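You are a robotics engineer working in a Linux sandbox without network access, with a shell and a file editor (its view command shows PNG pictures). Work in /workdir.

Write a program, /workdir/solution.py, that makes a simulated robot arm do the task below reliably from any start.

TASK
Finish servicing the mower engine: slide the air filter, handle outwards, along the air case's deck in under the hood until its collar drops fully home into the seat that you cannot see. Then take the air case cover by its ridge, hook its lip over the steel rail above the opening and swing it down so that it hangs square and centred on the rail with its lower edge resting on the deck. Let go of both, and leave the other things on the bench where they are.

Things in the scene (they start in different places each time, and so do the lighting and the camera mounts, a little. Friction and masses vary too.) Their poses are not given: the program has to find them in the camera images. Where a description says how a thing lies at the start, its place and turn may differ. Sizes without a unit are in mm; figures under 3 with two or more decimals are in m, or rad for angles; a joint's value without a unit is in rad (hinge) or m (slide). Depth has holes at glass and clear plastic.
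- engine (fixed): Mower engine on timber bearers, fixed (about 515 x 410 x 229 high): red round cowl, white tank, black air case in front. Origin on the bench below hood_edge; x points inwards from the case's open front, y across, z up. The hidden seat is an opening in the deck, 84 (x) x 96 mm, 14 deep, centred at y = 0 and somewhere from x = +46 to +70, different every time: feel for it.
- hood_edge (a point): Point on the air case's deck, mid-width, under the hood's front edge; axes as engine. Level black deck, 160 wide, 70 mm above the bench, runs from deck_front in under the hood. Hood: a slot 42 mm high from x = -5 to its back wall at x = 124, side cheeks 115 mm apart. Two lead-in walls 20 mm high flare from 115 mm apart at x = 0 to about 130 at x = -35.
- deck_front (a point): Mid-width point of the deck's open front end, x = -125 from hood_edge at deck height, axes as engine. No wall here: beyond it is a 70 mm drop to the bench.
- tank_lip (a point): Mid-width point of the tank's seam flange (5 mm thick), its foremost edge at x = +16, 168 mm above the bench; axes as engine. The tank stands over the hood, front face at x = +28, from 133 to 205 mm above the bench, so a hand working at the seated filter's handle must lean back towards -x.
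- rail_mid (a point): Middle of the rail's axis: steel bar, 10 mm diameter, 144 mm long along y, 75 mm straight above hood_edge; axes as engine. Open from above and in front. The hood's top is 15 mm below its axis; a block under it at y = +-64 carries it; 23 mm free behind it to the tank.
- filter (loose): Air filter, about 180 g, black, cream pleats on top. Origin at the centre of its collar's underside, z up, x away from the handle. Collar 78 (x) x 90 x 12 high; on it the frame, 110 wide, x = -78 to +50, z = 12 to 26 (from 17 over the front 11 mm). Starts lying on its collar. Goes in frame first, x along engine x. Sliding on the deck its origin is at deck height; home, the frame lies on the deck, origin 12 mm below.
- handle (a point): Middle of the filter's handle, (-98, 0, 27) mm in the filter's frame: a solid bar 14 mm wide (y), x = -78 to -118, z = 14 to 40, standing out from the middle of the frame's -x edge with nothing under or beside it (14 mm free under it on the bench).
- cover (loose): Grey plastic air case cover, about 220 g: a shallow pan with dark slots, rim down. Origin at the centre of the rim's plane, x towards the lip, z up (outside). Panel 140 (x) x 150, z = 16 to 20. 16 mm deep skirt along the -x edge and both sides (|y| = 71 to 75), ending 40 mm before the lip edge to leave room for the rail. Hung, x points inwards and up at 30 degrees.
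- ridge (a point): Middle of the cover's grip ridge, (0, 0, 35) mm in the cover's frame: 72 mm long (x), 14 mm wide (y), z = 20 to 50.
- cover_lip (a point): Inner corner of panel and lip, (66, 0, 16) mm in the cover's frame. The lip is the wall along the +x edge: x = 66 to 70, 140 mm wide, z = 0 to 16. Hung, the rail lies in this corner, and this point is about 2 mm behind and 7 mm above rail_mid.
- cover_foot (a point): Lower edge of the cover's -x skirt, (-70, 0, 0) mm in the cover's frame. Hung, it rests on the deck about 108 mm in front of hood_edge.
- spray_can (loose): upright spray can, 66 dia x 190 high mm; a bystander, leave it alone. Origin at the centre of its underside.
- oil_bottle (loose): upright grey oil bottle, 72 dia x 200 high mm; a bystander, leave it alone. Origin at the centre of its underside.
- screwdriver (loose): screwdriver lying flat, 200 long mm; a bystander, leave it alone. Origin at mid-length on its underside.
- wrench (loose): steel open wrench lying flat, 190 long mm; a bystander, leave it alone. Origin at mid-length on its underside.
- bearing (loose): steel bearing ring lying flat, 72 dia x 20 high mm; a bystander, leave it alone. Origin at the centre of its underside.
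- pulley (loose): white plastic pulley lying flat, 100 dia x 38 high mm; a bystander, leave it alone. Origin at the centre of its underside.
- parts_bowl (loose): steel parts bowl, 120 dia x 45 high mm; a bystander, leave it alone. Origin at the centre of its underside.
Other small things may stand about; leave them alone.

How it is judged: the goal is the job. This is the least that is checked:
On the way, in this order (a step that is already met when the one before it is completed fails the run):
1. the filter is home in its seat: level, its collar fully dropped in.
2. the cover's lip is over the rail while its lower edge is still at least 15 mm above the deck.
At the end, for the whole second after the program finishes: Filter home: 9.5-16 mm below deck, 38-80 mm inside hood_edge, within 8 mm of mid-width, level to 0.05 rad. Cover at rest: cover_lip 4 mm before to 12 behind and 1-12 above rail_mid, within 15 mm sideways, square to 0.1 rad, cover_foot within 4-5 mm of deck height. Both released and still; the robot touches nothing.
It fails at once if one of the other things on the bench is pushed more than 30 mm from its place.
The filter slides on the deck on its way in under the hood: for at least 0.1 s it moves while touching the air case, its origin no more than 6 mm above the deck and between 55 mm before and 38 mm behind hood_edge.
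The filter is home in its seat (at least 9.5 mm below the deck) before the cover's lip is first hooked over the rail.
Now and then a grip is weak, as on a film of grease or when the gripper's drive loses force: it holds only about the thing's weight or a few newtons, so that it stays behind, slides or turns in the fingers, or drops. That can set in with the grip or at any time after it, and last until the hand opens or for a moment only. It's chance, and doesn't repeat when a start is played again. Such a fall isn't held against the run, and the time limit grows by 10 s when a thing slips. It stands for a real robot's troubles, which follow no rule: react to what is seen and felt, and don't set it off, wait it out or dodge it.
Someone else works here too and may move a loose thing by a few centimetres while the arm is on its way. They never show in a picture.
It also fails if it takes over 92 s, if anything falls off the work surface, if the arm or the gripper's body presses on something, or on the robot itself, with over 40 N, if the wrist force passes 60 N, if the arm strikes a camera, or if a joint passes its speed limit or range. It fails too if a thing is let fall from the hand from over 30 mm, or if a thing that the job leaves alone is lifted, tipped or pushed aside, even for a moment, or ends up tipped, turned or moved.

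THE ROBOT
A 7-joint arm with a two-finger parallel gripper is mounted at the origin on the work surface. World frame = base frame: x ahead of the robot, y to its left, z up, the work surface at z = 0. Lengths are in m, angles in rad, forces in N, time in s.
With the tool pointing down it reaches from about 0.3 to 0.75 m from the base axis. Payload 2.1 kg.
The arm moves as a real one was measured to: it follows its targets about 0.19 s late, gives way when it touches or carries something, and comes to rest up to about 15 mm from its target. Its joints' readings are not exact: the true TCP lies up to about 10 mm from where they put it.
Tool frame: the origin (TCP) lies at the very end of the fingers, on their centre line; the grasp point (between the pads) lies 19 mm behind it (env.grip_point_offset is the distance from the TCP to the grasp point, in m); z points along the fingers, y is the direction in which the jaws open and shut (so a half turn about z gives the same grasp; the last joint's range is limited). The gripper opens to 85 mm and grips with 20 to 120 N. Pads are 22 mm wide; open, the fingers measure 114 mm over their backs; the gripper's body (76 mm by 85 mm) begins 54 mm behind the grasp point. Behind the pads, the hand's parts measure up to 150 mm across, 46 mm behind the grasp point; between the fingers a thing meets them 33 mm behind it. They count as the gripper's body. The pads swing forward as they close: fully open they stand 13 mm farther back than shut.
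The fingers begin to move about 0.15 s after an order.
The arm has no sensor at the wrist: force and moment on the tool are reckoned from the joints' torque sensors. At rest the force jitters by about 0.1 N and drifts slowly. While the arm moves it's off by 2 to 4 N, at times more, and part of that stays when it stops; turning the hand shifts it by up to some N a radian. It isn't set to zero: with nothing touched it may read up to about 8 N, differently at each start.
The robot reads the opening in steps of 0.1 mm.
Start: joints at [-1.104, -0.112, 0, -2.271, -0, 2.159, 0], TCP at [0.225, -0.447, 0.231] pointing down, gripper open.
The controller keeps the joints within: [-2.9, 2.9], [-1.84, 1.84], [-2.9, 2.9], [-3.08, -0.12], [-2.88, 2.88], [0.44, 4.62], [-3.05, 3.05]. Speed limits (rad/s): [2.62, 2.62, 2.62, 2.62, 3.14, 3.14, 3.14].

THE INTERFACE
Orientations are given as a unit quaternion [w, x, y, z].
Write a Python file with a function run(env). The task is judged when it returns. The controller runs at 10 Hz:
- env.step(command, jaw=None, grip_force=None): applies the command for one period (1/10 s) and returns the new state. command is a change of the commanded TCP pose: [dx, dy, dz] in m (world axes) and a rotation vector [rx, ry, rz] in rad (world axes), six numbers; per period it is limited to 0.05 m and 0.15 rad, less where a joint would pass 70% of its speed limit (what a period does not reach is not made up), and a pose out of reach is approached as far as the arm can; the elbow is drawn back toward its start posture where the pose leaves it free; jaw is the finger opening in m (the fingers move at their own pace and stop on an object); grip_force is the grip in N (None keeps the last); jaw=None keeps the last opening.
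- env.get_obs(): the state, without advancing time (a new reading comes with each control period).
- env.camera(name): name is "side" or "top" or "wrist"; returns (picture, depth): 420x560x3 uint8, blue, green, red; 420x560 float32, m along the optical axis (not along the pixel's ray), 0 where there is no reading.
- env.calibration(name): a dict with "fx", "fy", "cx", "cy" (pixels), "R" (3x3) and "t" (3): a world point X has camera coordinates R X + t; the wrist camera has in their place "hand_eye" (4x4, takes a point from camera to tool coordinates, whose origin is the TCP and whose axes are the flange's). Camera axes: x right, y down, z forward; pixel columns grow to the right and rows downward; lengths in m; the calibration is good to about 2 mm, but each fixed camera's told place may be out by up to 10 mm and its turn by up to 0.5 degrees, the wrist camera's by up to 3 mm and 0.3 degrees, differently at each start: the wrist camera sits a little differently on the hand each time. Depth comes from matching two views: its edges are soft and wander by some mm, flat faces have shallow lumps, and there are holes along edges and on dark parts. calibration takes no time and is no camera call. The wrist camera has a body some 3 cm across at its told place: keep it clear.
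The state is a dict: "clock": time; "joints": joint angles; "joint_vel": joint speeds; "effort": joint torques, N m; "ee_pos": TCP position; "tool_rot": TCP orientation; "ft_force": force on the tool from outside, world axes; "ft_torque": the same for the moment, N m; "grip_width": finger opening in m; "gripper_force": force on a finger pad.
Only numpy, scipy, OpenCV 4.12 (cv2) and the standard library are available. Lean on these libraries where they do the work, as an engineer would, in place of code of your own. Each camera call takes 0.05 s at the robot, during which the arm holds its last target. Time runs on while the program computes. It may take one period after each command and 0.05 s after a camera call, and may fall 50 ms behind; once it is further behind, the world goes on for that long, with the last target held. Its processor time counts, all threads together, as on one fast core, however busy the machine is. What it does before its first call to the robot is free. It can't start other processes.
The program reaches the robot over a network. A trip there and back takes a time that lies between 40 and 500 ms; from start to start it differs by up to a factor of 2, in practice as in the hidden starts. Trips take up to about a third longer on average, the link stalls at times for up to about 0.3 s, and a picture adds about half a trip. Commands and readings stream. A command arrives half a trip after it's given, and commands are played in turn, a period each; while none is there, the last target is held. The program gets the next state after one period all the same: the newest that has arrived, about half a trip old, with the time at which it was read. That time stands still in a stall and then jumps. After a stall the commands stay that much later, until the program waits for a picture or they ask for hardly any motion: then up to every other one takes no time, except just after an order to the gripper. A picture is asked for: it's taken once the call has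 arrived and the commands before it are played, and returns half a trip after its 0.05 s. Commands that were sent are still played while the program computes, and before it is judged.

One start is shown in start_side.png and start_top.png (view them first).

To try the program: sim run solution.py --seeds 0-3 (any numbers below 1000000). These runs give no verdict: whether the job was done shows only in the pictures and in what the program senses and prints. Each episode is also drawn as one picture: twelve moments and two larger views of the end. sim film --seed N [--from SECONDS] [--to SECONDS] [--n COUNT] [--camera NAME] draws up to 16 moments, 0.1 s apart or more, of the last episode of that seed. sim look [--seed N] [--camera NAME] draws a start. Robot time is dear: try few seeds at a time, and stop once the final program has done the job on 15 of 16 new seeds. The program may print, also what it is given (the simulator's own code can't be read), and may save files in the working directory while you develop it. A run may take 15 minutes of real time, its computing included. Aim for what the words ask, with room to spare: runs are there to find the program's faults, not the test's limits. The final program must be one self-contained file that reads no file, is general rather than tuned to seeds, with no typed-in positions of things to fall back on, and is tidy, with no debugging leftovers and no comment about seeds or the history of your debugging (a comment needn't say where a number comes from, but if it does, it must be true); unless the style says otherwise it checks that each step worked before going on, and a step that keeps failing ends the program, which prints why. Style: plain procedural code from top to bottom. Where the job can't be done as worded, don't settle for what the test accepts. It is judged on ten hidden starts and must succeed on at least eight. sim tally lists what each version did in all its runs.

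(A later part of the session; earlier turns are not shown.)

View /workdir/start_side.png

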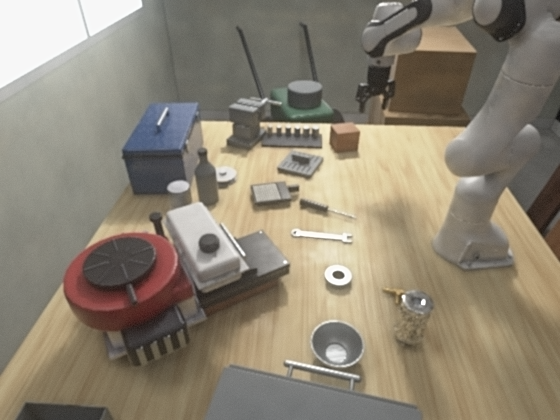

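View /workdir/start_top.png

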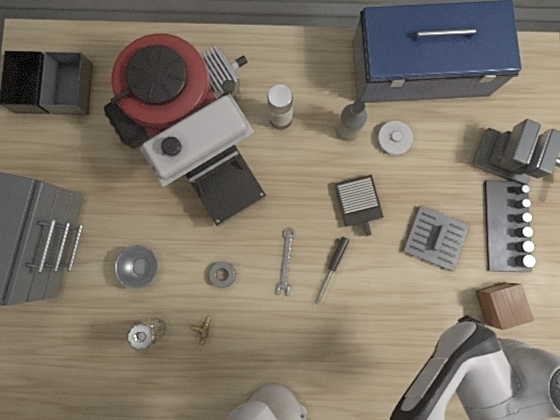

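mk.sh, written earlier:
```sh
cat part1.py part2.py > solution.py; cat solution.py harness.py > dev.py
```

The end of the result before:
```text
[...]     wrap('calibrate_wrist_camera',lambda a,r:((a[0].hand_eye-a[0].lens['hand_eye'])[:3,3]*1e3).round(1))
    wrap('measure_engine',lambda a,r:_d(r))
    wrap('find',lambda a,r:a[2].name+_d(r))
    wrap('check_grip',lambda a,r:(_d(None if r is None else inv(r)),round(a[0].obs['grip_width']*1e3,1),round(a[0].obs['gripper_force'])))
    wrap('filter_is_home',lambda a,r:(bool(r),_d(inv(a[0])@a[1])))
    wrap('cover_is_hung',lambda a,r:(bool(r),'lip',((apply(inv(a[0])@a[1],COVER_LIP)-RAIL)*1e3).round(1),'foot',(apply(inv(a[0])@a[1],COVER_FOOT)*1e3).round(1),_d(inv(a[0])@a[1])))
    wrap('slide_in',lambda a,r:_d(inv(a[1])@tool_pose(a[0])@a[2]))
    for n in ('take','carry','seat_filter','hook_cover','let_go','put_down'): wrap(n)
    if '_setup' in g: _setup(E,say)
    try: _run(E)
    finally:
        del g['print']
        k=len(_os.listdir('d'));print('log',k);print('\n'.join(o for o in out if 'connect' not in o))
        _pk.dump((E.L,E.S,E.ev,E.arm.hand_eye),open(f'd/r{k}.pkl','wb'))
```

```bash
cd /workdir && sh mk.sh && sim run dev.py --seeds 101 | tee o.txt; N=$(grep -o 'log [0-9]*' o.txt | cut -d' ' -f2); python3 lg.py $N seat_filter 2
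```

```text
seed 101: ran (78.26 s, 0.94 s of it while the program computed)
  peaks (forces smoothed over 0.04 s; joint_speed as a share of its limit): {'wrist_N': 17.08, 'joint_speed': 0.4}
  printed:
    log 34
      0.1 calibrate_wrist_camera [-0.8  1.   0. ]
      5.1 measure_engine [ 619.7   99.9   74.5 | y0.692 p-0.001 r-0.015]
      7.4 find filter[ 447.1 -322.2    3.9 | y0.377 p-0.010 r-0.015]
     12.6 check_grip ('[-102.4   -0.0   24.1 | y0.000 p0.170 r3.142]', 11.3, 100)
     12.6 half_way ('bow', np.float64(0.0), 'room', np.float64(0.233))
     13.1 check_grip ('[-102.3   -0.0   24.0 | y0.000 p0.177 r3.142]', 11.3, 100)
     13.8 check_grip ('[-102.4   -0.0   24.0 | y0.000 p0.175 r3.142]', 11.3, 99)
     15.0 check_grip ('[-102.3   -0.0   24.0 | y0.000 p0.176 r3.142]', 11.3, 100)
     16.3 check_grip ('[-102.4   -0.0   24.0 | y0.000 p0.177 r3.142]', 11.3, 100)
     19.7 slide_in [ -54.1   -2.1   -1.3 | y-0.004 p-0.050 r-0.005]
     19.7 a corner of the filter has caught on a cheek; stepping aside
     22.6 slide_in [ -55.3   -4.0   -1.5 | y0.009 p-0.054 r-0.012]
     22.6 a corner of the filter has caught on a cheek; stepping aside
     25.6 slide_in [ -55.0   -3.5   -1.3 | y0.005 p-0.057 r-0.012]
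     25.6 a corner of the filter has caught on a cheek; stepping aside
     28.8 slide_in [ -55.8   -4.9   -1.7 | y0.013 p-0.058 r-0.013]
     28.8 a corner of the filter has caught on a cheek; stepping aside
     33.8 filter_is_home (False, '[ -82.7   -9.1    0.1 | y-0.011 p0.001 r-0.001]')
     33.8 the filter is not home yet
     38.1 check_grip ('[-100.2   -0.0   23.9 | y0.000 p0.169 r3.142]', 13.3, 27)
     38.1 no good grip on the filter
     41.0 find filter[ 562.7   38.3   74.4 | y0.686 p-0.003 r-0.018]
     45.5 check_grip ('[-100.6   -0.0   24.2 | y0.000 p0.164 r3.142]', 11.3, 100)
     51.9 slide_in [  57.3    0.8   -9.8 | y0.000 p-0.055 r0.005]
     53.1 check_grip ('[-100.7   -0.0   24.3 | y0.000 p0.131 r3.142]', 11.3, 101)
     56.3 filter_is_home (True, '[  55.8    0.1  -12.1 | y0.004 p-0.003 r0.002]')
     56.3 the filter is home, 56 mm under the hood and 12.1 mm below the deck
     57.9 find cover[ 488.7  -77.8    4.7 | y0.292 p0.005 r-0.017]
     62.6 check_grip ('[  -4.0   -0.0   29.0 | y0.000 p-0.003 r3.142]', 11.8, 100)
     63.4 half_way ('bow', np.float64(0.0), 'room', np.float64(0.212))
     63.8 check_grip ('[  -4.0   -0.0   29.0 | y0.000 p-0.003 r3.142]', 11.8, 99)
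     64.5 check_grip ('[  -4.1   -0.0   29.0 | y0.000 p-0.003 r3.142]', 11.8, 99)
     65.5 check_grip ('[  -4.0   -0.0   29.0 | y0.000 p-0.003 r3.142]', 11.8, 99)
     66.3 check_grip ('[  -4.0   -0.0   29.0 | y0.000 p-0.004 r3.142]', 11.8, 99)
     69.9 check_grip ('[  -4.0   -0.0   29.0 | y0.000 p-0.005 r3.142]', 11.8, 100)
     76.9 cover_is_hung (True, 'lip', array([1.1, 5.2, 6.9]), 'foot', array([-1.087e+02,  5.200e+00,  1.000e-01]), '[ -48.1    5.2   35.1 | y-0.000 p0.523 r-0.001]')
     76.9 the cover hangs with its lip 1.1 mm behind, 6.9 mm above and 5.2 mm left of mid-rail
seed 101 drawn, picture: /workdir/pics/film_39_101.png
1 run

seat 16.4 [-104.1   -0.    28.6] -0.004 | meas [-108.9    6.9   22.5] p-0.012 y0.016 r0.019 F [-2.9 -6.6 -4.3] My 0.50 Mz -1.76 trim [0. 0. 0.] 11.3 100
seat 16.6 [-99.   -0.   20.9] -0.021 | meas [-108.5    6.6   22.6] p-0.012 y0.013 r0.019 F [-3.7 -7.4 -4.4] My 0.60 Mz -1.72 trim [0. 0. 0.] 11.3 100
seat 16.8 [-92.9  -0.   11.5] -0.040 | meas [-107.5    7.5   19.1] p-0.023 y0.011 r0.016 F [-2.4 -8.2 -2.1] My 0.37 Mz -1.87 trim [0. 0. 0.] 11.3 100
seat 17.0 [-90.   -0.    6.9] -0.050 | meas [-102.7    9.5   11. ] p-0.042 y0.011 r0.014 F [-4.6 -5.6 -1.6] My -0.15 Mz -1.61 trim [0. 0. 0.] 11.3 100
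seat 17.2 [-90.   -0.    6.9] -0.050 | meas [-97.8   9.7   3.9] p-0.054 y0.011 r0.017 F [-3.9 -5.2 -2. ] My -0.11 Mz -1.45 trim [0. 0. 0.] 11.3 99
seat 17.4 [-90.   -0.    6.9] -0.050 | meas [-96.4   8.2   2.7] p-0.054 y0.011 r0.018 F [-3.9 -4.9 -1.8] My -0.07 Mz -1.37 trim [0. 0. 0.] 11.3 100
seat 17.6 [-90.   -0.    6.9] -0.050 | meas [-96.4   7.4   3. ] p-0.054 y0.010 r0.018 F [-3.9 -4.8 -1.9] My -0.07 Mz -1.32 trim [0. 0. 0.] 11.3 100
seat 17.8 [-90.   -0.    6.9] -0.050 | meas [-96.1   6.8   3.2] p-0.054 y0.009 r0.016 F [-4.1 -5.2 -1.9] My 0.01 Mz -1.43 trim [ 6.3 -6.   3.6] 11.3 100
seat 18.0 [-90.   -0.    6.9] -0.050 | meas [-91.5   1.7   6.3] p-0.052 y0.002 r0.003 F [-4.7 -5.4 -3. ] My 0.07 Mz -1.52 trim [ 6.3 -6.   3.6] 11.3 100
seat 18.2 [-90.   -0.    6.9] -0.050 | meas [-90.3   0.9   6.7] p-0.052 y0.001 r0.002 F [-5.2 -5.8 -2.7] My 0.00 Mz -1.67 trim [ 6.3 -6.   3.6] 11.3 100
slid 18.4 [-83.    0.    4.7] -0.050 | meas [-90.4   0.7   6.2] p-0.052 y0.000 r0.002 F [-5.4 -5.5 -2.2] My -0.03 Mz -1.55 trim [ 6.3 -6.1  3.6] 11.3 100
slid 18.6 [-76.    0.    2.4] -0.050 | meas [-86.2   0.8   5.5] p-0.052 y0.000 r0.001 F [-5.2 -6.4 -2.9] My 0.07 Mz -1.72 trim [ 6.3 -6.3  3.6] 11.3 100
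slid 18.8 [-69.   -0.    0.1] -0.050 | meas [-78.7   1.4   3.4] p-0.052 y0.001 r0.000 F [-4.7 -6.4 -2.4] My 0.02 Mz -1.69 trim [ 6.3 -6.6  3.6] 11.3 100
slid 19.0 [-62.    0.   -2.2] -0.050 | meas [-71.3   0.6   1.7] p-0.051 y0.000 r-0.001 F [-3.5 -6.  -2.1] My 0.21 Mz -1.53 trim [ 6.3 -7.   3.6] 11.3 100
slid 19.2 [-55.    0.   -4.4] -0.050 | meas [-64.2  -0.7   1.3] p-0.049 y-0.000 r-0.002 F [-5.9 -5.5 -2. ] My -0.01 Mz -1.64 trim [ 6.3 -7.1  3.6] 11.3 100
slid 19.4 [-48.    0.   -6.1] -0.050 | meas [-56.8  -1.6   0.7] p-0.047 y-0.001 r-0.003 F [-4.4 -5.1 -0.8] My 0.02 Mz -1.37 trim [ 6.3 -6.8  3.6] 11.3 100
slid 19.6 [-41.    0.   -6.3] -0.050 | meas [-54.2  -2.   -1.3] p-0.049 y-0.003 r-0.003 F [-11.1  -4.6   2.9] My 1.17 Mz -1.63 trim [ 6.3 -6.3  3.6] 11.3 100
seat 19.8 [-39.3  -0.2  -5.9] -0.050 | meas [-53.9  -2.1  -1.4] p-0.052 y-0.005 r-0.006 F [-13.9  -3.8   4.3] My 2.01 Mz -1.51 trim [ 6.3 -5.7  3.6] 11.3 101
seat 20.0 [-51.1  -1.2  -2.9] -0.050 | meas [-53.9  -2.1  -1.6] p-0.053 y-0.007 r-0.007 F [-13.2  -3.1   4.2] My 1.75 Mz -1.50 trim [ 6.3 -5.7  3.6] 11.3 101
seat 20.2 [-68.1  -2.7   1.4] -0.050 | meas [-54.4  -2.8  -1.6] p-0.053 y-0.008 r-0.007 F [-8.1 -2.1  3.2] My 0.26 Mz -1.19 trim [ 6.3 -5.7  3.6] 11.3 100
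seat 20.4 [-83.4  -4.    5.3] -0.050 | meas [-56.   -4.9   0.3] p-0.051 y-0.002 r-0.011 F [-2.4 -0.7 -0.2] My -0.61 Mz -0.58 trim [ 6.3 -5.7  3.6] 11.3 100
seat 20.6 [-90.   -4.6   6.9] -0.050 | meas [-66.4  -7.5   0.8] p-0.055 y0.004 r-0.015 F [-1.7 -1.2 -1.3] My -0.20 Mz -0.59 trim [ 6.3 -5.7  3.6] 11.3 100
seat 20.8 [-90.   -4.6   6.9] -0.050 | meas [-76.8  -9.4   1.8] p-0.057 y0.002 r-0.017 F [-2.3 -3.7 -1.4] My -0.05 Mz -1.01 trim [ 6.3 -5.7  3.6] 11.3 100
seat 21.0 [-90.   -4.6   6.9] -0.050 | meas [-80.3  -9.8   1.9] p-0.058 y-0.001 r-0.017 F [-3.2 -4.4 -1.5] My -0.16 Mz -1.28 trim [ 6.3 -5.7  3.6] 11.3 100
slid 21.2 [-86.5  -4.6   5.8] -0.050 | meas [-80.5  -9.9   1.9] p-0.058 y-0.001 r-0.017 F [-3.1 -4.1 -1.9] My -0.10 Mz -1.21 trim [ 6.3 -5.7  3.6] 11.3 100
slid 21.4 [-79.5  -4.6   3.5] -0.050 | meas [-80.4  -9.7   1.9] p-0.058 y-0.001 r-0.017 F [-5.  -4.9 -1.6] My 0.25 Mz -1.33 trim [ 6.3 -5.7  3.6] 11.3 100
slid 21.6 [-72.5  -4.6   1.3] -0.050 | meas [-79.6  -8.6   1.9] p-0.058 y0.002 r-0.017 F [-5.8 -6.3 -1.8] My 0.07 Mz -1.73 trim [ 6.3 -5.7  3.6] 11.3 100
slid 21.8 [-65.5  -4.6  -1. ] -0.050 | meas [-76.   -7.4   2.6] p-0.057 y0.006 r-0.018 F [-4.2 -5.9 -2.9] My 0.34 Mz -1.53 trim [ 6.3 -5.7  3.6] 11.3 100
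slid 22.0 [-58.5  -4.6  -3.3] -0.050 | meas [-69.3  -6.5   1.7] p-0.056 y0.009 r-0.017 F [-7.1 -5.4 -0.3] My -0.33 Mz -1.61 trim [ 6.3 -5.7  3.6] 11.3 100
slid 22.2 [-51.5  -4.6  -5.6] -0.050 | meas [-62.5  -5.5   0.9] p-0.054 y0.011 r-0.016 F [-5.8 -5.9 -0.3] My 0.18 Mz -1.55 trim [ 6.3 -5.7  3.6] 11.3 100
slid 22.4 [-44.5  -4.6  -6.2] -0.050 | meas [-56.3  -4.5   0.2] p-0.053 y0.013 r-0.015 F [-5.9 -5.2  1. ] My 0.15 Mz -1.44 trim [ 6.3 -5.7  3.6] 11.3 100
slid 22.6 [-37.5  -4.6  -6.4] -0.050 | meas [-55.3  -4.   -1.5] p-0.054 y0.009 r-0.012 F [-12.7  -2.5   5.3] My 1.31 Mz -1.24 trim [ 6.3 -5.7  3.6] 11.3 100
seat 22.8 [-44.1  -4.2  -4.7] -0.050 | meas [-54.9  -3.5  -1.8] p-0.056 y0.005 r-0.010 F [-15.9  -2.7   6.5] My 1.73 Mz -1.47 trim [ 6.3 -5.7  3.6] 11.3 101
seat 23.0 [-59.4  -3.3  -0.8] -0.050 | meas [-55.   -3.7  -1.8] p-0.056 y0.004 r-0.010 F [-12.6  -1.6   5.8] My 1.02 Mz -1.33 trim [ 6.3 -5.7  3.6] 11.3 101
seat 23.2 [-76.4  -2.3   3.5] -0.050 | meas [-55.6  -4.8  -1.2] p-0.055 y0.002 r-0.011 F [-6.6 -1.   1.8] My -0.05 Mz -0.89 trim [ 6.3 -5.7  3.6] 11.3 100
seat 23.4 [-88.2  -1.6   6.5] -0.050 | meas [-59.2  -5.5   0.9] p-0.055 y0.003 r-0.014 F [-2.4 -2.7 -1. ] My -0.39 Mz -0.92 trim [ 6.3 -5.7  3.6] 11.3 100
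seat 23.6 [-90.   -1.5   6.9] -0.050 | meas [-72.   -7.6   1.6] p-0.058 y-0.001 r-0.015 F [-1.3 -4.1 -1.2] My 0.02 Mz -0.98 trim [ 6.3 -5.7  3.6] 11.3 100
seat 23.8 [-90.   -1.5   6.9] -0.050 | meas [-79.8  -8.5   2.3] p-0.060 y-0.008 r-0.015 F [-2.8 -4.2 -2.3] My 0.14 Mz -1.18 trim [ 6.3 -5.7  3.6] 11.3 100
seat 24.0 [-90.   -1.5   6.9] -0.050 | meas [-80.8  -8.6   2.2] p-0.060 y-0.009 r-0.015 F [-3.1 -5.3 -2.2] My 0.13 Mz -1.39 trim [ 6.3 -5.7  3.6] 11.3 100
slid 24.2 [-83.   -1.5   4.7] -0.050 | meas [-80.8  -8.6   2.2] p-0.060 y-0.009 r-0.015 F [-2.9 -5.4 -2.4] My 0.09 Mz -1.40 trim [ 6.3 -5.7  3.6] 11.3 100
slid 24.4 [-76.   -1.5   2.4] -0.050 | meas [-80.7  -8.5   2.2] p-0.060 y-0.009 r-0.015 F [-3.5 -5.6 -2.2] My 0.27 Mz -1.45 trim [ 6.3 -5.7  3.6] 11.3 100
slid 24.6 [-69.   -1.5   0.1] -0.050 | meas [-79.6  -7.3   2.4] p-0.060 y-0.006 r-0.015 F [-3.8 -6.5 -1.6] My 0.10 Mz -1.60 trim [ 6.3 -5.7  3.6] 11.3 100
slid 24.8 [-62.   -1.5  -2.2] -0.050 | meas [-75.   -5.6   2.1] p-0.059 y0.002 r-0.015 F [-5.3 -6.4 -2.3] My 0.09 Mz -1.71 trim [ 6.3 -5.7  3.6] 11.3 100
slid 25.0 [-55.   -1.5  -4.4] -0.050 | meas [-68.4  -5.2   1.6] p-0.058 y0.006 r-0.015 F [-5.5 -5.3 -0.8] My -0.08 Mz -1.47 trim [ 6.3 -5.7  3.6] 11.3 100
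slid 25.2 [-48.   -1.5  -6.1] -0.050 | meas [-60.6  -4.7   0.6] p-0.056 y0.008 r-0.015 F [-6.3 -4.9 -0.5] My 0.15 Mz -1.38 trim [ 6.3 -5.7  3.6] 11.3 100
slid 25.4 [-41.   -1.5  -6.3] -0.050 | meas [-55.2  -3.5  -0.6] p-0.056 y0.008 r-0.013 F [-10.9  -5.3   2. ] My 0.90 Mz -1.76 trim [ 6.3 -5.7  3.6] 11.3 100
slid 25.6 [-34.   -1.5  -6.5] -0.050 | meas [-55.   -3.5  -1.3] p-0.057 y0.005 r-0.012 F [-13.9  -4.3   4.4] My 1.79 Mz -1.65 trim [ 6.3 -5.7  3.6] 11.3 101
seat 25.8 [-39.8  -2.   -5.1] -0.050 | meas [-54.6  -3.   -1.9] p-0.058 y-0.000 r-0.009 F [-16.8  -3.5   5.9] My 2.11 Mz -1.74 trim [ 6.3 -5.7  3.6] 11.3 101
seat 26.0 [-53.7  -3.1  -1.7] -0.050 | meas [-54.6  -3.   -2. ] p-0.058 y-0.001 r-0.009 F [-15.   -3.3   6. ] My 1.69 Mz -1.66 trim [ 6.3 -5.7  3.6] 11.3 101
seat 26.2 [-70.3  -4.4   2.2] -0.050 | meas [-55.   -3.8  -1.8] p-0.058 y-0.002 r-0.009 F [-10.7  -2.5   4.4] My 0.55 Mz -1.42 trim [ 6.3 -5.7  3.6] 11.3 100
seat 26.4 [-84.2  -5.6   5.6] -0.050 | meas [-56.1  -4.9   0.8] p-0.055 y0.002 r-0.013 F [-2.2 -3.3 -1.1] My -0.36 Mz -1.06 trim [ 6.3 -5.7  3.6] 11.3 100
seat 26.6 [-90.   -6.    6.9] -0.050 | meas [-65.9  -7.2   1. ] p-0.058 y0.004 r-0.015 F [-0.8 -3.7 -1.3] My -0.08 Mz -0.95 trim [ 6.3 -5.7  3.6] 11.3 100
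seat 26.8 [-90.   -6.    6.9] -0.050 | meas [-76.8  -9.3   1.9] p-0.060 y0.003 r-0.016 F [-1.1 -3.9 -1.7] My 0.20 Mz -0.92 trim [ 6.3 -5.7  3.6] 11.3 100
seat 27.0 [-90.   -6.    6.9] -0.050 | meas [-79.5  -9.5   2. ] p-0.060 y0.000 r-0.015 F [-1.5 -5.  -0.9] My -0.04 Mz -1.21 trim [ 6.3 -5.7  3.6] 11.3 100
slid 27.2 [-86.5  -6.    5.8] -0.050 | meas [-79.6  -9.5   2. ] p-0.060 y0.000 r-0.015 F [-1.3 -4.5 -1.1] My -0.02 Mz -1.13 trim [ 6.3 -5.7  3.6] 11.3 100
slid 27.4 [-79.5  -6.    3.5] -0.050 | meas [-79.6  -9.5   2. ] p-0.060 y0.000 r-0.015 F [-1.2 -4.7 -1. ] My -0.03 Mz -1.15 trim [ 6.3 -5.7  3.6] 11.3 100
slid 27.6 [-72.5  -6.    1.3] -0.050 | meas [-79.4  -9.3   2. ] p-0.060 y0.000 r-0.015 F [-2.9 -5.1 -0.9] My 0.33 Mz -1.23 trim [ 6.3 -5.7  3.6] 11.3 100
slid 27.8 [-65.5  -6.   -1. ] -0.050 | meas [-78.1  -8.6   2.1] p-0.060 y0.003 r-0.016 F [-4.1 -7.1 -1.7] My 0.42 Mz -1.69 trim [ 6.3 -5.7  3.6] 11.3 100
slid 28.0 [-58.5  -6.   -3.3] -0.050 | meas [-72.9  -7.8   1.5] p-0.059 y0.010 r-0.016 F [-5.9 -5.3 -1.4] My 0.23 Mz -1.53 trim [ 6.3 -5.7  3.6] 11.3 100
slid 28.1 [-51.5  -6.   -5.6] -0.050 | meas [-69.1  -7.2   1.1] p-0.059 y0.013 r-0.016 F [-7.5 -5.2  0.3] My -0.10 Mz -1.59 trim [ 6.3 -5.7  3.6] 11.3 100
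slid 28.4 [-44.5  -6.   -6.2] -0.050 | meas [-59.4  -5.8   0.1] p-0.057 y0.017 r-0.015 F [-6.5 -4.1  1.1] My 0.22 Mz -1.23 trim [ 6.3 -5.7  3.6] 11.3 100
slid 28.6 [-37.5  -6.   -6.4] -0.050 | meas [-56.   -4.9  -1. ] p-0.057 y0.017 r-0.014 F [-10.   -3.2   1.6] My 1.25 Mz -1.27 trim [ 6.3 -5.7  3.6] 11.3 100
slid 28.8 [-30.5  -6.   -6.5] -0.050 | meas [-55.8  -4.9  -1.7] p-0.058 y0.013 r-0.013 F [-14.6  -2.3   4.3] My 2.01 Mz -1.34 trim [ 6.3 -5.7  3.6] 11.3 101
seat 28.9 [-36.7  -5.7  -5.1] -0.050 | meas [-55.5  -4.5  -2. ] p-0.060 y0.010 r-0.010 F [-17.3  -2.1   5.4] My 2.33 Mz -1.46 trim [ 6.3 -5.7  3.6] 11.3 101
seat 29.2 [-51.4  -4.8  -1.8] -0.050 | meas [-55.2  -3.9  -2.4] p-0.063 y0.005 r-0.005 F [-20.   -1.5   5.9] My 2.49 Mz -1.52 trim [ 6.3 -5.7  3.6] 11.3 101
seat 29.4 [-69.1  -3.7   2.2] -0.050 | meas [-55.4  -4.   -2.4] p-0.063 y0.005 r-0.005 F [-16.4  -0.7   5.2] My 1.63 Mz -1.39 trim [ 6.3 -5.7  3.6] 11.3 101
seat 29.6 [-83.8  -2.8   5.5] -0.050 | meas [-55.8  -4.6  -0.4] p-0.061 y0.004 r-0.007 F [-6.  -2.2 -0. ] My -0.20 Mz -1.06 trim [ 6.3 -5.7  3.6] 11.3 100
seat 29.8 [-90.   -2.4   6.9] -0.050 | meas [-61.1  -5.2   1.1] p-0.061 y0.001 r-0.008 F [-1.4 -4.3 -1.5] My -0.17 Mz -1.17 trim [ 6.3 -5.7  3.6] 11.3 100
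seat 30.0 [-90.   -2.4   6.9] -0.050 | meas [-74.4  -7.7   1.7] p-0.064 y-0.004 r-0.008 F [-2.4 -5.4 -2.8] My 0.24 Mz -1.36 trim [ 6.3 -5.7  3.6] 11.3 100
seat 30.2 [-90.   -2.4   6.9] -0.050 | meas [-81.3  -8.4   2.2] p-0.065 y-0.009 r-0.008 F [-2.7 -6.5 -2.7] My 0.29 Mz -1.58 trim [ 6.3 -5.7  3.6] 11.3 100
seat 30.4 [-90.   -2.4   6.9] -0.050 | meas [-81.9  -8.4   2.2] p-0.066 y-0.010 r-0.008 F [-2.3 -5.7 -3.1] My 0.30 Mz -1.39 trim [ 6.3 -5.7  3.6] 11.3 100
seat 30.6 [-90.   -2.4   6.9] -0.050 | meas [-81.9  -8.4   2.2] p-0.066 y-0.010 r-0.008 F [-2.5 -5.6 -3.2] My 0.30 Mz -1.40 trim [ 6.3 -5.7  3.6] 11.3 100
seat 30.6 [-90.   -2.4   6.9] -0.050 | meas [-81.9  -8.4   2.2] p-0.066 y-0.010 r-0.008 F [-2.4 -5.5 -3.1] My 0.30 Mz -1.40 trim [ 6.3 -5.7  3.6] 11.3 100
let_ 31.0 [-83.2  -9.1   8.7] -0.051 | meas [-81.9  -8.4   2.2] p-0.066 y-0.010 r-0.008 F [-2.3 -5.6 -3. ] My 0.30 Mz -1.41 trim [0. 0. 0.] 11.3 100
let_ 31.2 [-81.9  -8.4   2.2] -0.066 | meas [-81.9  -8.4   2.2] p-0.066 y-0.010 r-0.008 F [-2.5 -5.7 -3. ] My 0.31 Mz -1.43 trim [0. 0. 0.] 11.3 100
let_ 31.4 [-81.9  -8.4   2.2] -0.066 | meas [-82.   -8.3   2.1] p-0.066 y-0.010 r-0.008 F [-1.8 -5.5 -2.8] My 0.33 Mz -1.35 trim [0. 0. 0.] 11.3 100
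let_ 31.6 [-81.9  -8.4   2.2] -0.066 | meas [-82.1  -8.2   1.7] p-0.066 y-0.010 r-0.007 F [-2.6 -5.9 -1.5] My 0.20 Mz -1.37 trim [0. 0. 0.] 28.4 0
let_ 31.8 [-82.2  -8.4   5. ] -0.066 | meas [-82.1  -8.2   1.7] p-0.066 y-0.010 r-0.007 F [-2.5 -6.  -1.2] My 0.17 Mz -1.43 trim [0. 0. 0.] 45.0 0
let_ 32.0 [-84.1  -8.2  21.8] -0.066 | meas [-82.1  -8.2   1.7] p-0.066 y-0.010 r-0.007 F [-2.8 -6.  -1.5] My 0.17 Mz -1.45 trim [0. 0. 0.] 45.0 0
let_ 32.2 [-86.4  -8.   42.1] -0.066 | meas [-81.6  -8.5   4.4] p-0.064 y-0.010 r-0.008 F [-3.4 -5.8 -3.2] My 0.37 Mz -1.52 trim [0. 0. 0.] 45.0 0
let_ 32.4 [-87.5  -7.9  51.9] -0.066 | meas [-80.6  -7.9  19.7] p-0.061 y-0.007 r-0.006 F [-4.1 -6.  -2.5] My 0.27 Mz -1.59 trim [0. 0. 0.] 45.0 0

seat 45.7 [-89.6  -6.7   2. ] -0.007 | meas [-80.7  -9.    0.3] p0.010 y-0.004 r0.000 F [-5.9 -4.6  2.1] My 0.06 Mz -1.36 trim [ 4.   0.8 -0.4] 11.3 100
seat 45.9 [-102.8   -2.3    7.2] -0.035 | meas [-80.8  -8.9   0.6] p0.010 y-0.003 r-0.000 F [-3.9 -5.5 -0.1] My -0.46 Mz -1.48 trim [ 4.   0.8 -0.4] 11.3 100
seat 46.1 [-110.     0.     9.9] -0.050 | meas [-86.7  -5.8   0.8] p-0.004 y0.009 r-0.004 F [-2.3 -6.2 -1.6] My -0.11 Mz -1.50 trim [ 4.   0.8 -0.4] 11.3 100
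seat 46.3 [-104.8    0.     9.2] -0.050 | meas [-96.1  -1.5   2.9] p-0.023 y0.015 r-0.002 F [-3.  -5.7 -4.9] My 0.80 Mz -1.42 trim [ 4.   0.8 -0.4] 11.3 99
seat 46.5 [-95.2   0.    7.7] -0.050 | meas [-98.9   0.3   2.9] p-0.029 y0.015 r-0.001 F [-3.5 -6.6 -4.1] My 0.53 Mz -1.60 trim [ 4.   0.8 -0.4] 11.3 99
seat 46.7 [-90.    0.    6.9] -0.050 | meas [-96.6   2.3   3. ] p-0.030 y0.014 r-0.001 F [-4.2 -6.3 -3.4] My 0.35 Mz -1.64 trim [ 4.   0.8 -0.4] 11.3 100
seat 46.9 [-90.    0.    6.9] -0.050 | meas [-92.3   4.6   4. ] p-0.029 y0.014 r-0.002 F [-3.4 -5.5 -2.4] My 0.08 Mz -1.45 trim [ 4.   0.8 -0.4] 11.3 99
seat 47.1 [-90.    0.    6.9] -0.050 | meas [-91.    4.9   4. ] p-0.028 y0.014 r-0.002 F [-3.4 -5.2 -3.1] My 0.26 Mz -1.36 trim [ 4.   0.8 -0.4] 11.3 99
seat 47.3 [-90.    0.    6.9] -0.050 | meas [-91.    4.9   3.7] p-0.029 y0.014 r-0.002 F [-3.1 -5.3 -3.4] My 0.33 Mz -1.33 trim [ 5.6 -2.7  4.9] 11.3 99
seat 47.5 [-90.    0.    6.9] -0.050 | meas [-90.8   3.1   4.4] p-0.040 y0.008 r-0.002 F [-2.3 -4.4 -4.5] My 0.66 Mz -1.16 trim [ 5.6 -2.7  4.9] 11.3 99
seat 47.7 [-90.    0.    6.9] -0.050 | meas [-88.5  -0.2   7.8] p-0.045 y0.001 r-0.004 F [-2.4 -5.9 -5.3] My 0.81 Mz -1.42 trim [ 5.6 -2.7  4.9] 11.3 99
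slid 47.9 [-86.5   0.    5.8] -0.050 | meas [-88.5  -0.3   7.5] p-0.046 y0.000 r-0.003 F [-2.1 -5.1 -4.3] My 0.65 Mz -1.27 trim [ 5.6 -2.7  4.9] 11.3 99
slid 48.1 [-79.5   0.    3.5] -0.050 | meas [-87.9  -0.5   6.7] p-0.047 y-0.001 r-0.002 F [-3.3 -5.2 -3.2] My 0.35 Mz -1.26 trim [ 5.6 -2.6  4.9] 11.3 99
slid 48.3 [-72.5  -0.    1.3] -0.050 | meas [-82.6  -0.1   5.3] p-0.048 y-0.001 r-0.001 F [-5.1 -4.5 -3.7] My 0.20 Mz -1.37 trim [ 5.6 -2.5  4.9] 11.3 99
slid 48.5 [-65.5   0.   -1. ] -0.050 | meas [-75.4   0.7   3.3] p-0.049 y0.000 r0.001 F [-4.8 -6.8 -1.4] My -0.11 Mz -1.81 trim [ 5.6 -2.5  4.9] 11.3 100
slid 48.7 [-58.5   0.   -3.3] -0.050 | meas [-67.9   0.    3.1] p-0.047 y-0.000 r-0.000 F [-5.  -5.5 -1.4] My -0.05 Mz -1.54 trim [ 5.6 -2.7  4.9] 11.3 100
slid 48.9 [-51.5   0.   -5.6] -0.050 | meas [-60.9  -0.6   2.5] p-0.046 y-0.000 r-0.000 F [-4.3 -5.1  0.3] My -0.16 Mz -1.40 trim [ 5.6 -2.7  4.9] 11.3 100
slid 49.1 [-44.5   0.   -6.2] -0.050 | meas [-53.6  -1.2   2. ] p-0.045 y-0.001 r-0.001 F [-5.7 -7.   0.6] My -0.32 Mz -1.81 trim [ 5.6 -2.4  4.9] 11.3 100
slid 49.3 [-37.5   0.   -6.4] -0.050 | meas [-46.5  -1.6   1.9] p-0.043 y-0.001 r-0.002 F [-5.8 -5.9 -0.6] My -0.10 Mz -1.66 trim [ 5.6 -2.   4.9] 11.3 100
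slid 49.5 [-29.    0.   -6.6] -0.050 | meas [-38.7  -1.7   1.8] p-0.041 y-0.001 r-0.004 F [-5.6 -6.7 -0.6] My -0.01 Mz -1.74 trim [ 5.6 -1.8  4.9] 11.3 100
slid 49.7 [-19.    0.   -6.8] -0.050 | meas [-30.5  -1.7   1.9] p-0.039 y-0.001 r-0.006 F [-5.6 -5.8  0.6] My -0.31 Mz -1.58 trim [ 5.6 -1.8  4.9] 11.3 100
slid 49.9 [-9.   0.  -7.2] -0.050 | meas [-19.9  -1.6   1.7] p-0.037 y-0.001 r-0.008 F [-3.9 -6.5 -1.5] My 0.33 Mz -1.54 trim [ 5.6 -1.8  4.9] 11.3 100
slid 50.1 [ 1.   0.  -8.3] -0.050 | meas [-10.1  -1.5   1.4] p-0.036 y-0.001 r-0.008 F [-4.6 -6.  -0.6] My 0.10 Mz -1.54 trim [ 5.6 -1.8  4.9] 11.3 100
slid 50.3 [11.   0.  -9.5] -0.050 | meas [-0.1 -1.5  1. ] p-0.036 y-0.001 r-0.007 F [-4.8 -5.5  1.9] My -0.37 Mz -1.43 trim [ 5.6 -1.8  4.9] 11.3 100
slid 50.5 [ 21.    0.  -10.7] -0.050 | meas [ 9.9 -1.7  0.6] p-0.035 y-0.001 r-0.007 F [-5.4 -4.9  1.7] My -0.25 Mz -1.39 trim [ 5.6 -1.8  4.9] 11.3 100
slid 50.7 [ 31.    0.  -11.8] -0.050 | meas [20.  -1.8  0.3] p-0.034 y-0.001 r-0.007 F [-4.8 -5.9  0.8] My 0.13 Mz -1.49 trim [ 5.6 -1.8  4.9] 11.3 100
slid 50.9 [ 39.5   0.  -12.8] -0.050 | meas [30.  -1.8 -0. ] p-0.034 y-0.001 r-0.007 F [-6.2 -6.7  2.2] My -0.19 Mz -1.73 trim [ 5.6 -1.8  4.9] 11.3 100
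slid 51.1 [ 46.5   0.  -13.6] -0.050 | meas [39.8 -2.  -0.3] p-0.033 y-0.000 r-0.007 F [-6.3 -5.1  2.6] My -0.19 Mz -1.45 trim [ 5.6 -1.8  4.9] 11.3 100
slid 51.3 [ 53.5   0.  -14.1] -0.050 | meas [46.8 -2.1 -0.9] p-0.034 y-0.000 r-0.007 F [-6.3 -5.4  1.8] My 0.04 Mz -1.55 trim [ 5.6 -1.8  4.9] 11.3 100
slid 51.5 [ 60.5   0.  -14.1] -0.050 | meas [53.1 -1.6 -2.1] p-0.035 y-0.000 r-0.005 F [-3.7 -6.1 -1. ] My -0.06 Mz -1.57 trim [ 5.6 -1.8  4.9] 11.3 99
slid 51.7 [ 67.5   0.  -14.1] -0.050 | meas [ 57.3   0.8 -10.5] p-0.044 y0.001 r0.000 F [-13.1  -4.5   3.6] My 2.07 Mz -1.57 trim [ 5.6 -1.8  4.9] 11.3 100
slid 51.9 [ 74.5   0.  -14.1] -0.050 | meas [57.3  0.8 -9.8] p-0.055 y0.000 r0.005 F [-11.6  -3.6   3. ] My 1.57 Mz -1.39 trim [ 5.6 -1.8  4.9] 11.3 100
seat 52.1 [ 70.    0.  -15.9] -0.041 | meas [57.3  1.  -9.4] p-0.062 y-0.001 r0.007 F [-14.4  -3.    3.5] My 2.10 Mz -1.37 trim [ 5.6 -1.8  4.9] 11.3 100
seat 52.3 [ 61.7  -0.  -19.2] -0.025 | meas [ 57.1   0.9 -10. ] p-0.064 y-0.001 r0.008 F [-12.9  -3.4   3.5] My 1.46 Mz -1.40 trim [ 5.6 -1.8  4.9] 11.3 100
seat 52.5 [ 57.3   0.  -21. ] -0.017 | meas [ 56.7   0.2 -11.4] p-0.059 y-0.003 r0.004 F [-9.6 -2.1  5. ] My 0.74 Mz -1.06 trim [ 5.6 -1.8  4.9] 11.3 100
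seat 52.7 [ 57.3   0.  -21. ] -0.017 | meas [ 56.6  -0.  -13.4] p-0.047 y-0.005 r-0.001 F [-10.   -1.4   5.8] My 0.73 Mz -0.98 trim [ 5.6 -1.8  4.9] 11.3 101
seat 52.9 [ 57.3   0.  -21. ] -0.017 | meas [ 56.6   0.  -13.6] p-0.045 y-0.005 r-0.001 F [-10.1  -1.7   6.2] My 0.89 Mz -1.03 trim [ 5.6 -1.8  4.9] 11.3 101
let_ 53.2 [ 61.1  -1.8 -15.9] -0.028 | meas [ 56.6   0.  -13.6] p-0.045 y-0.005 r-0.001 F [-10.3  -1.7   6.2] My 0.85 Mz -1.06 trim [0. 0. 0.] 11.3 101
let_ 53.4 [ 56.6   0.  -13.6] -0.045 | meas [ 56.7  -0.1 -13.1] p-0.044 y-0.005 r-0.002 F [-9.6 -1.5  5. ] My 0.67 Mz -1.03 trim [0. 0. 0.] 11.3 101
let_ 53.6 [ 56.6   0.  -13.6] -0.045 | meas [ 56.8  -0.2 -12.2] p-0.043 y-0.005 r-0.002 F [-8.8 -1.6  3.6] My 0.51 Mz -1.05 trim [0. 0. 0.] 11.3 100
let_ 53.7 [ 56.6   0.  -13.6] -0.045 | meas [ 56.6  -0.1 -12.7] p-0.044 y-0.005 r-0.002 F [-4.1 -5.5 -1.3] My -0.03 Mz -1.56 trim [0. 0. 0.] 27.0 0
let_ 54.0 [ 56.3   0.  -10.8] -0.045 | meas [ 56.5   0.1 -13.1] p-0.044 y-0.005 r-0.002 F [-4.3 -5.3 -0.2] My -0.21 Mz -1.43 trim [0. 0. 0.] 45.0 0
let_ 54.2 [54.3  0.   6. ] -0.045 | meas [ 56.5   0.1 -13.1] p-0.044 y-0.005 r-0.002 F [-4.  -5.6 -0.2] My -0.21 Mz -1.48 trim [0. 0. 0.] 45.0 0
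let_ 54.4 [51.8  0.1 26.2] -0.045 | meas [ 56.8  -0.2 -12.2] p-0.043 y-0.005 r-0.002 F [-5.3 -6.   0. ] My -0.45 Mz -1.69 trim [0. 0. 0.] 45.0 0
let_ 54.6 [50.7  0.1 36.1] -0.045 | meas [57.4 -0.8 -0.5] p-0.040 y-0.005 r-0.005 F [-3.5 -5.7 -2.6] My 0.25 Mz -1.49 trim [0. 0. 0.] 45.0 0
```

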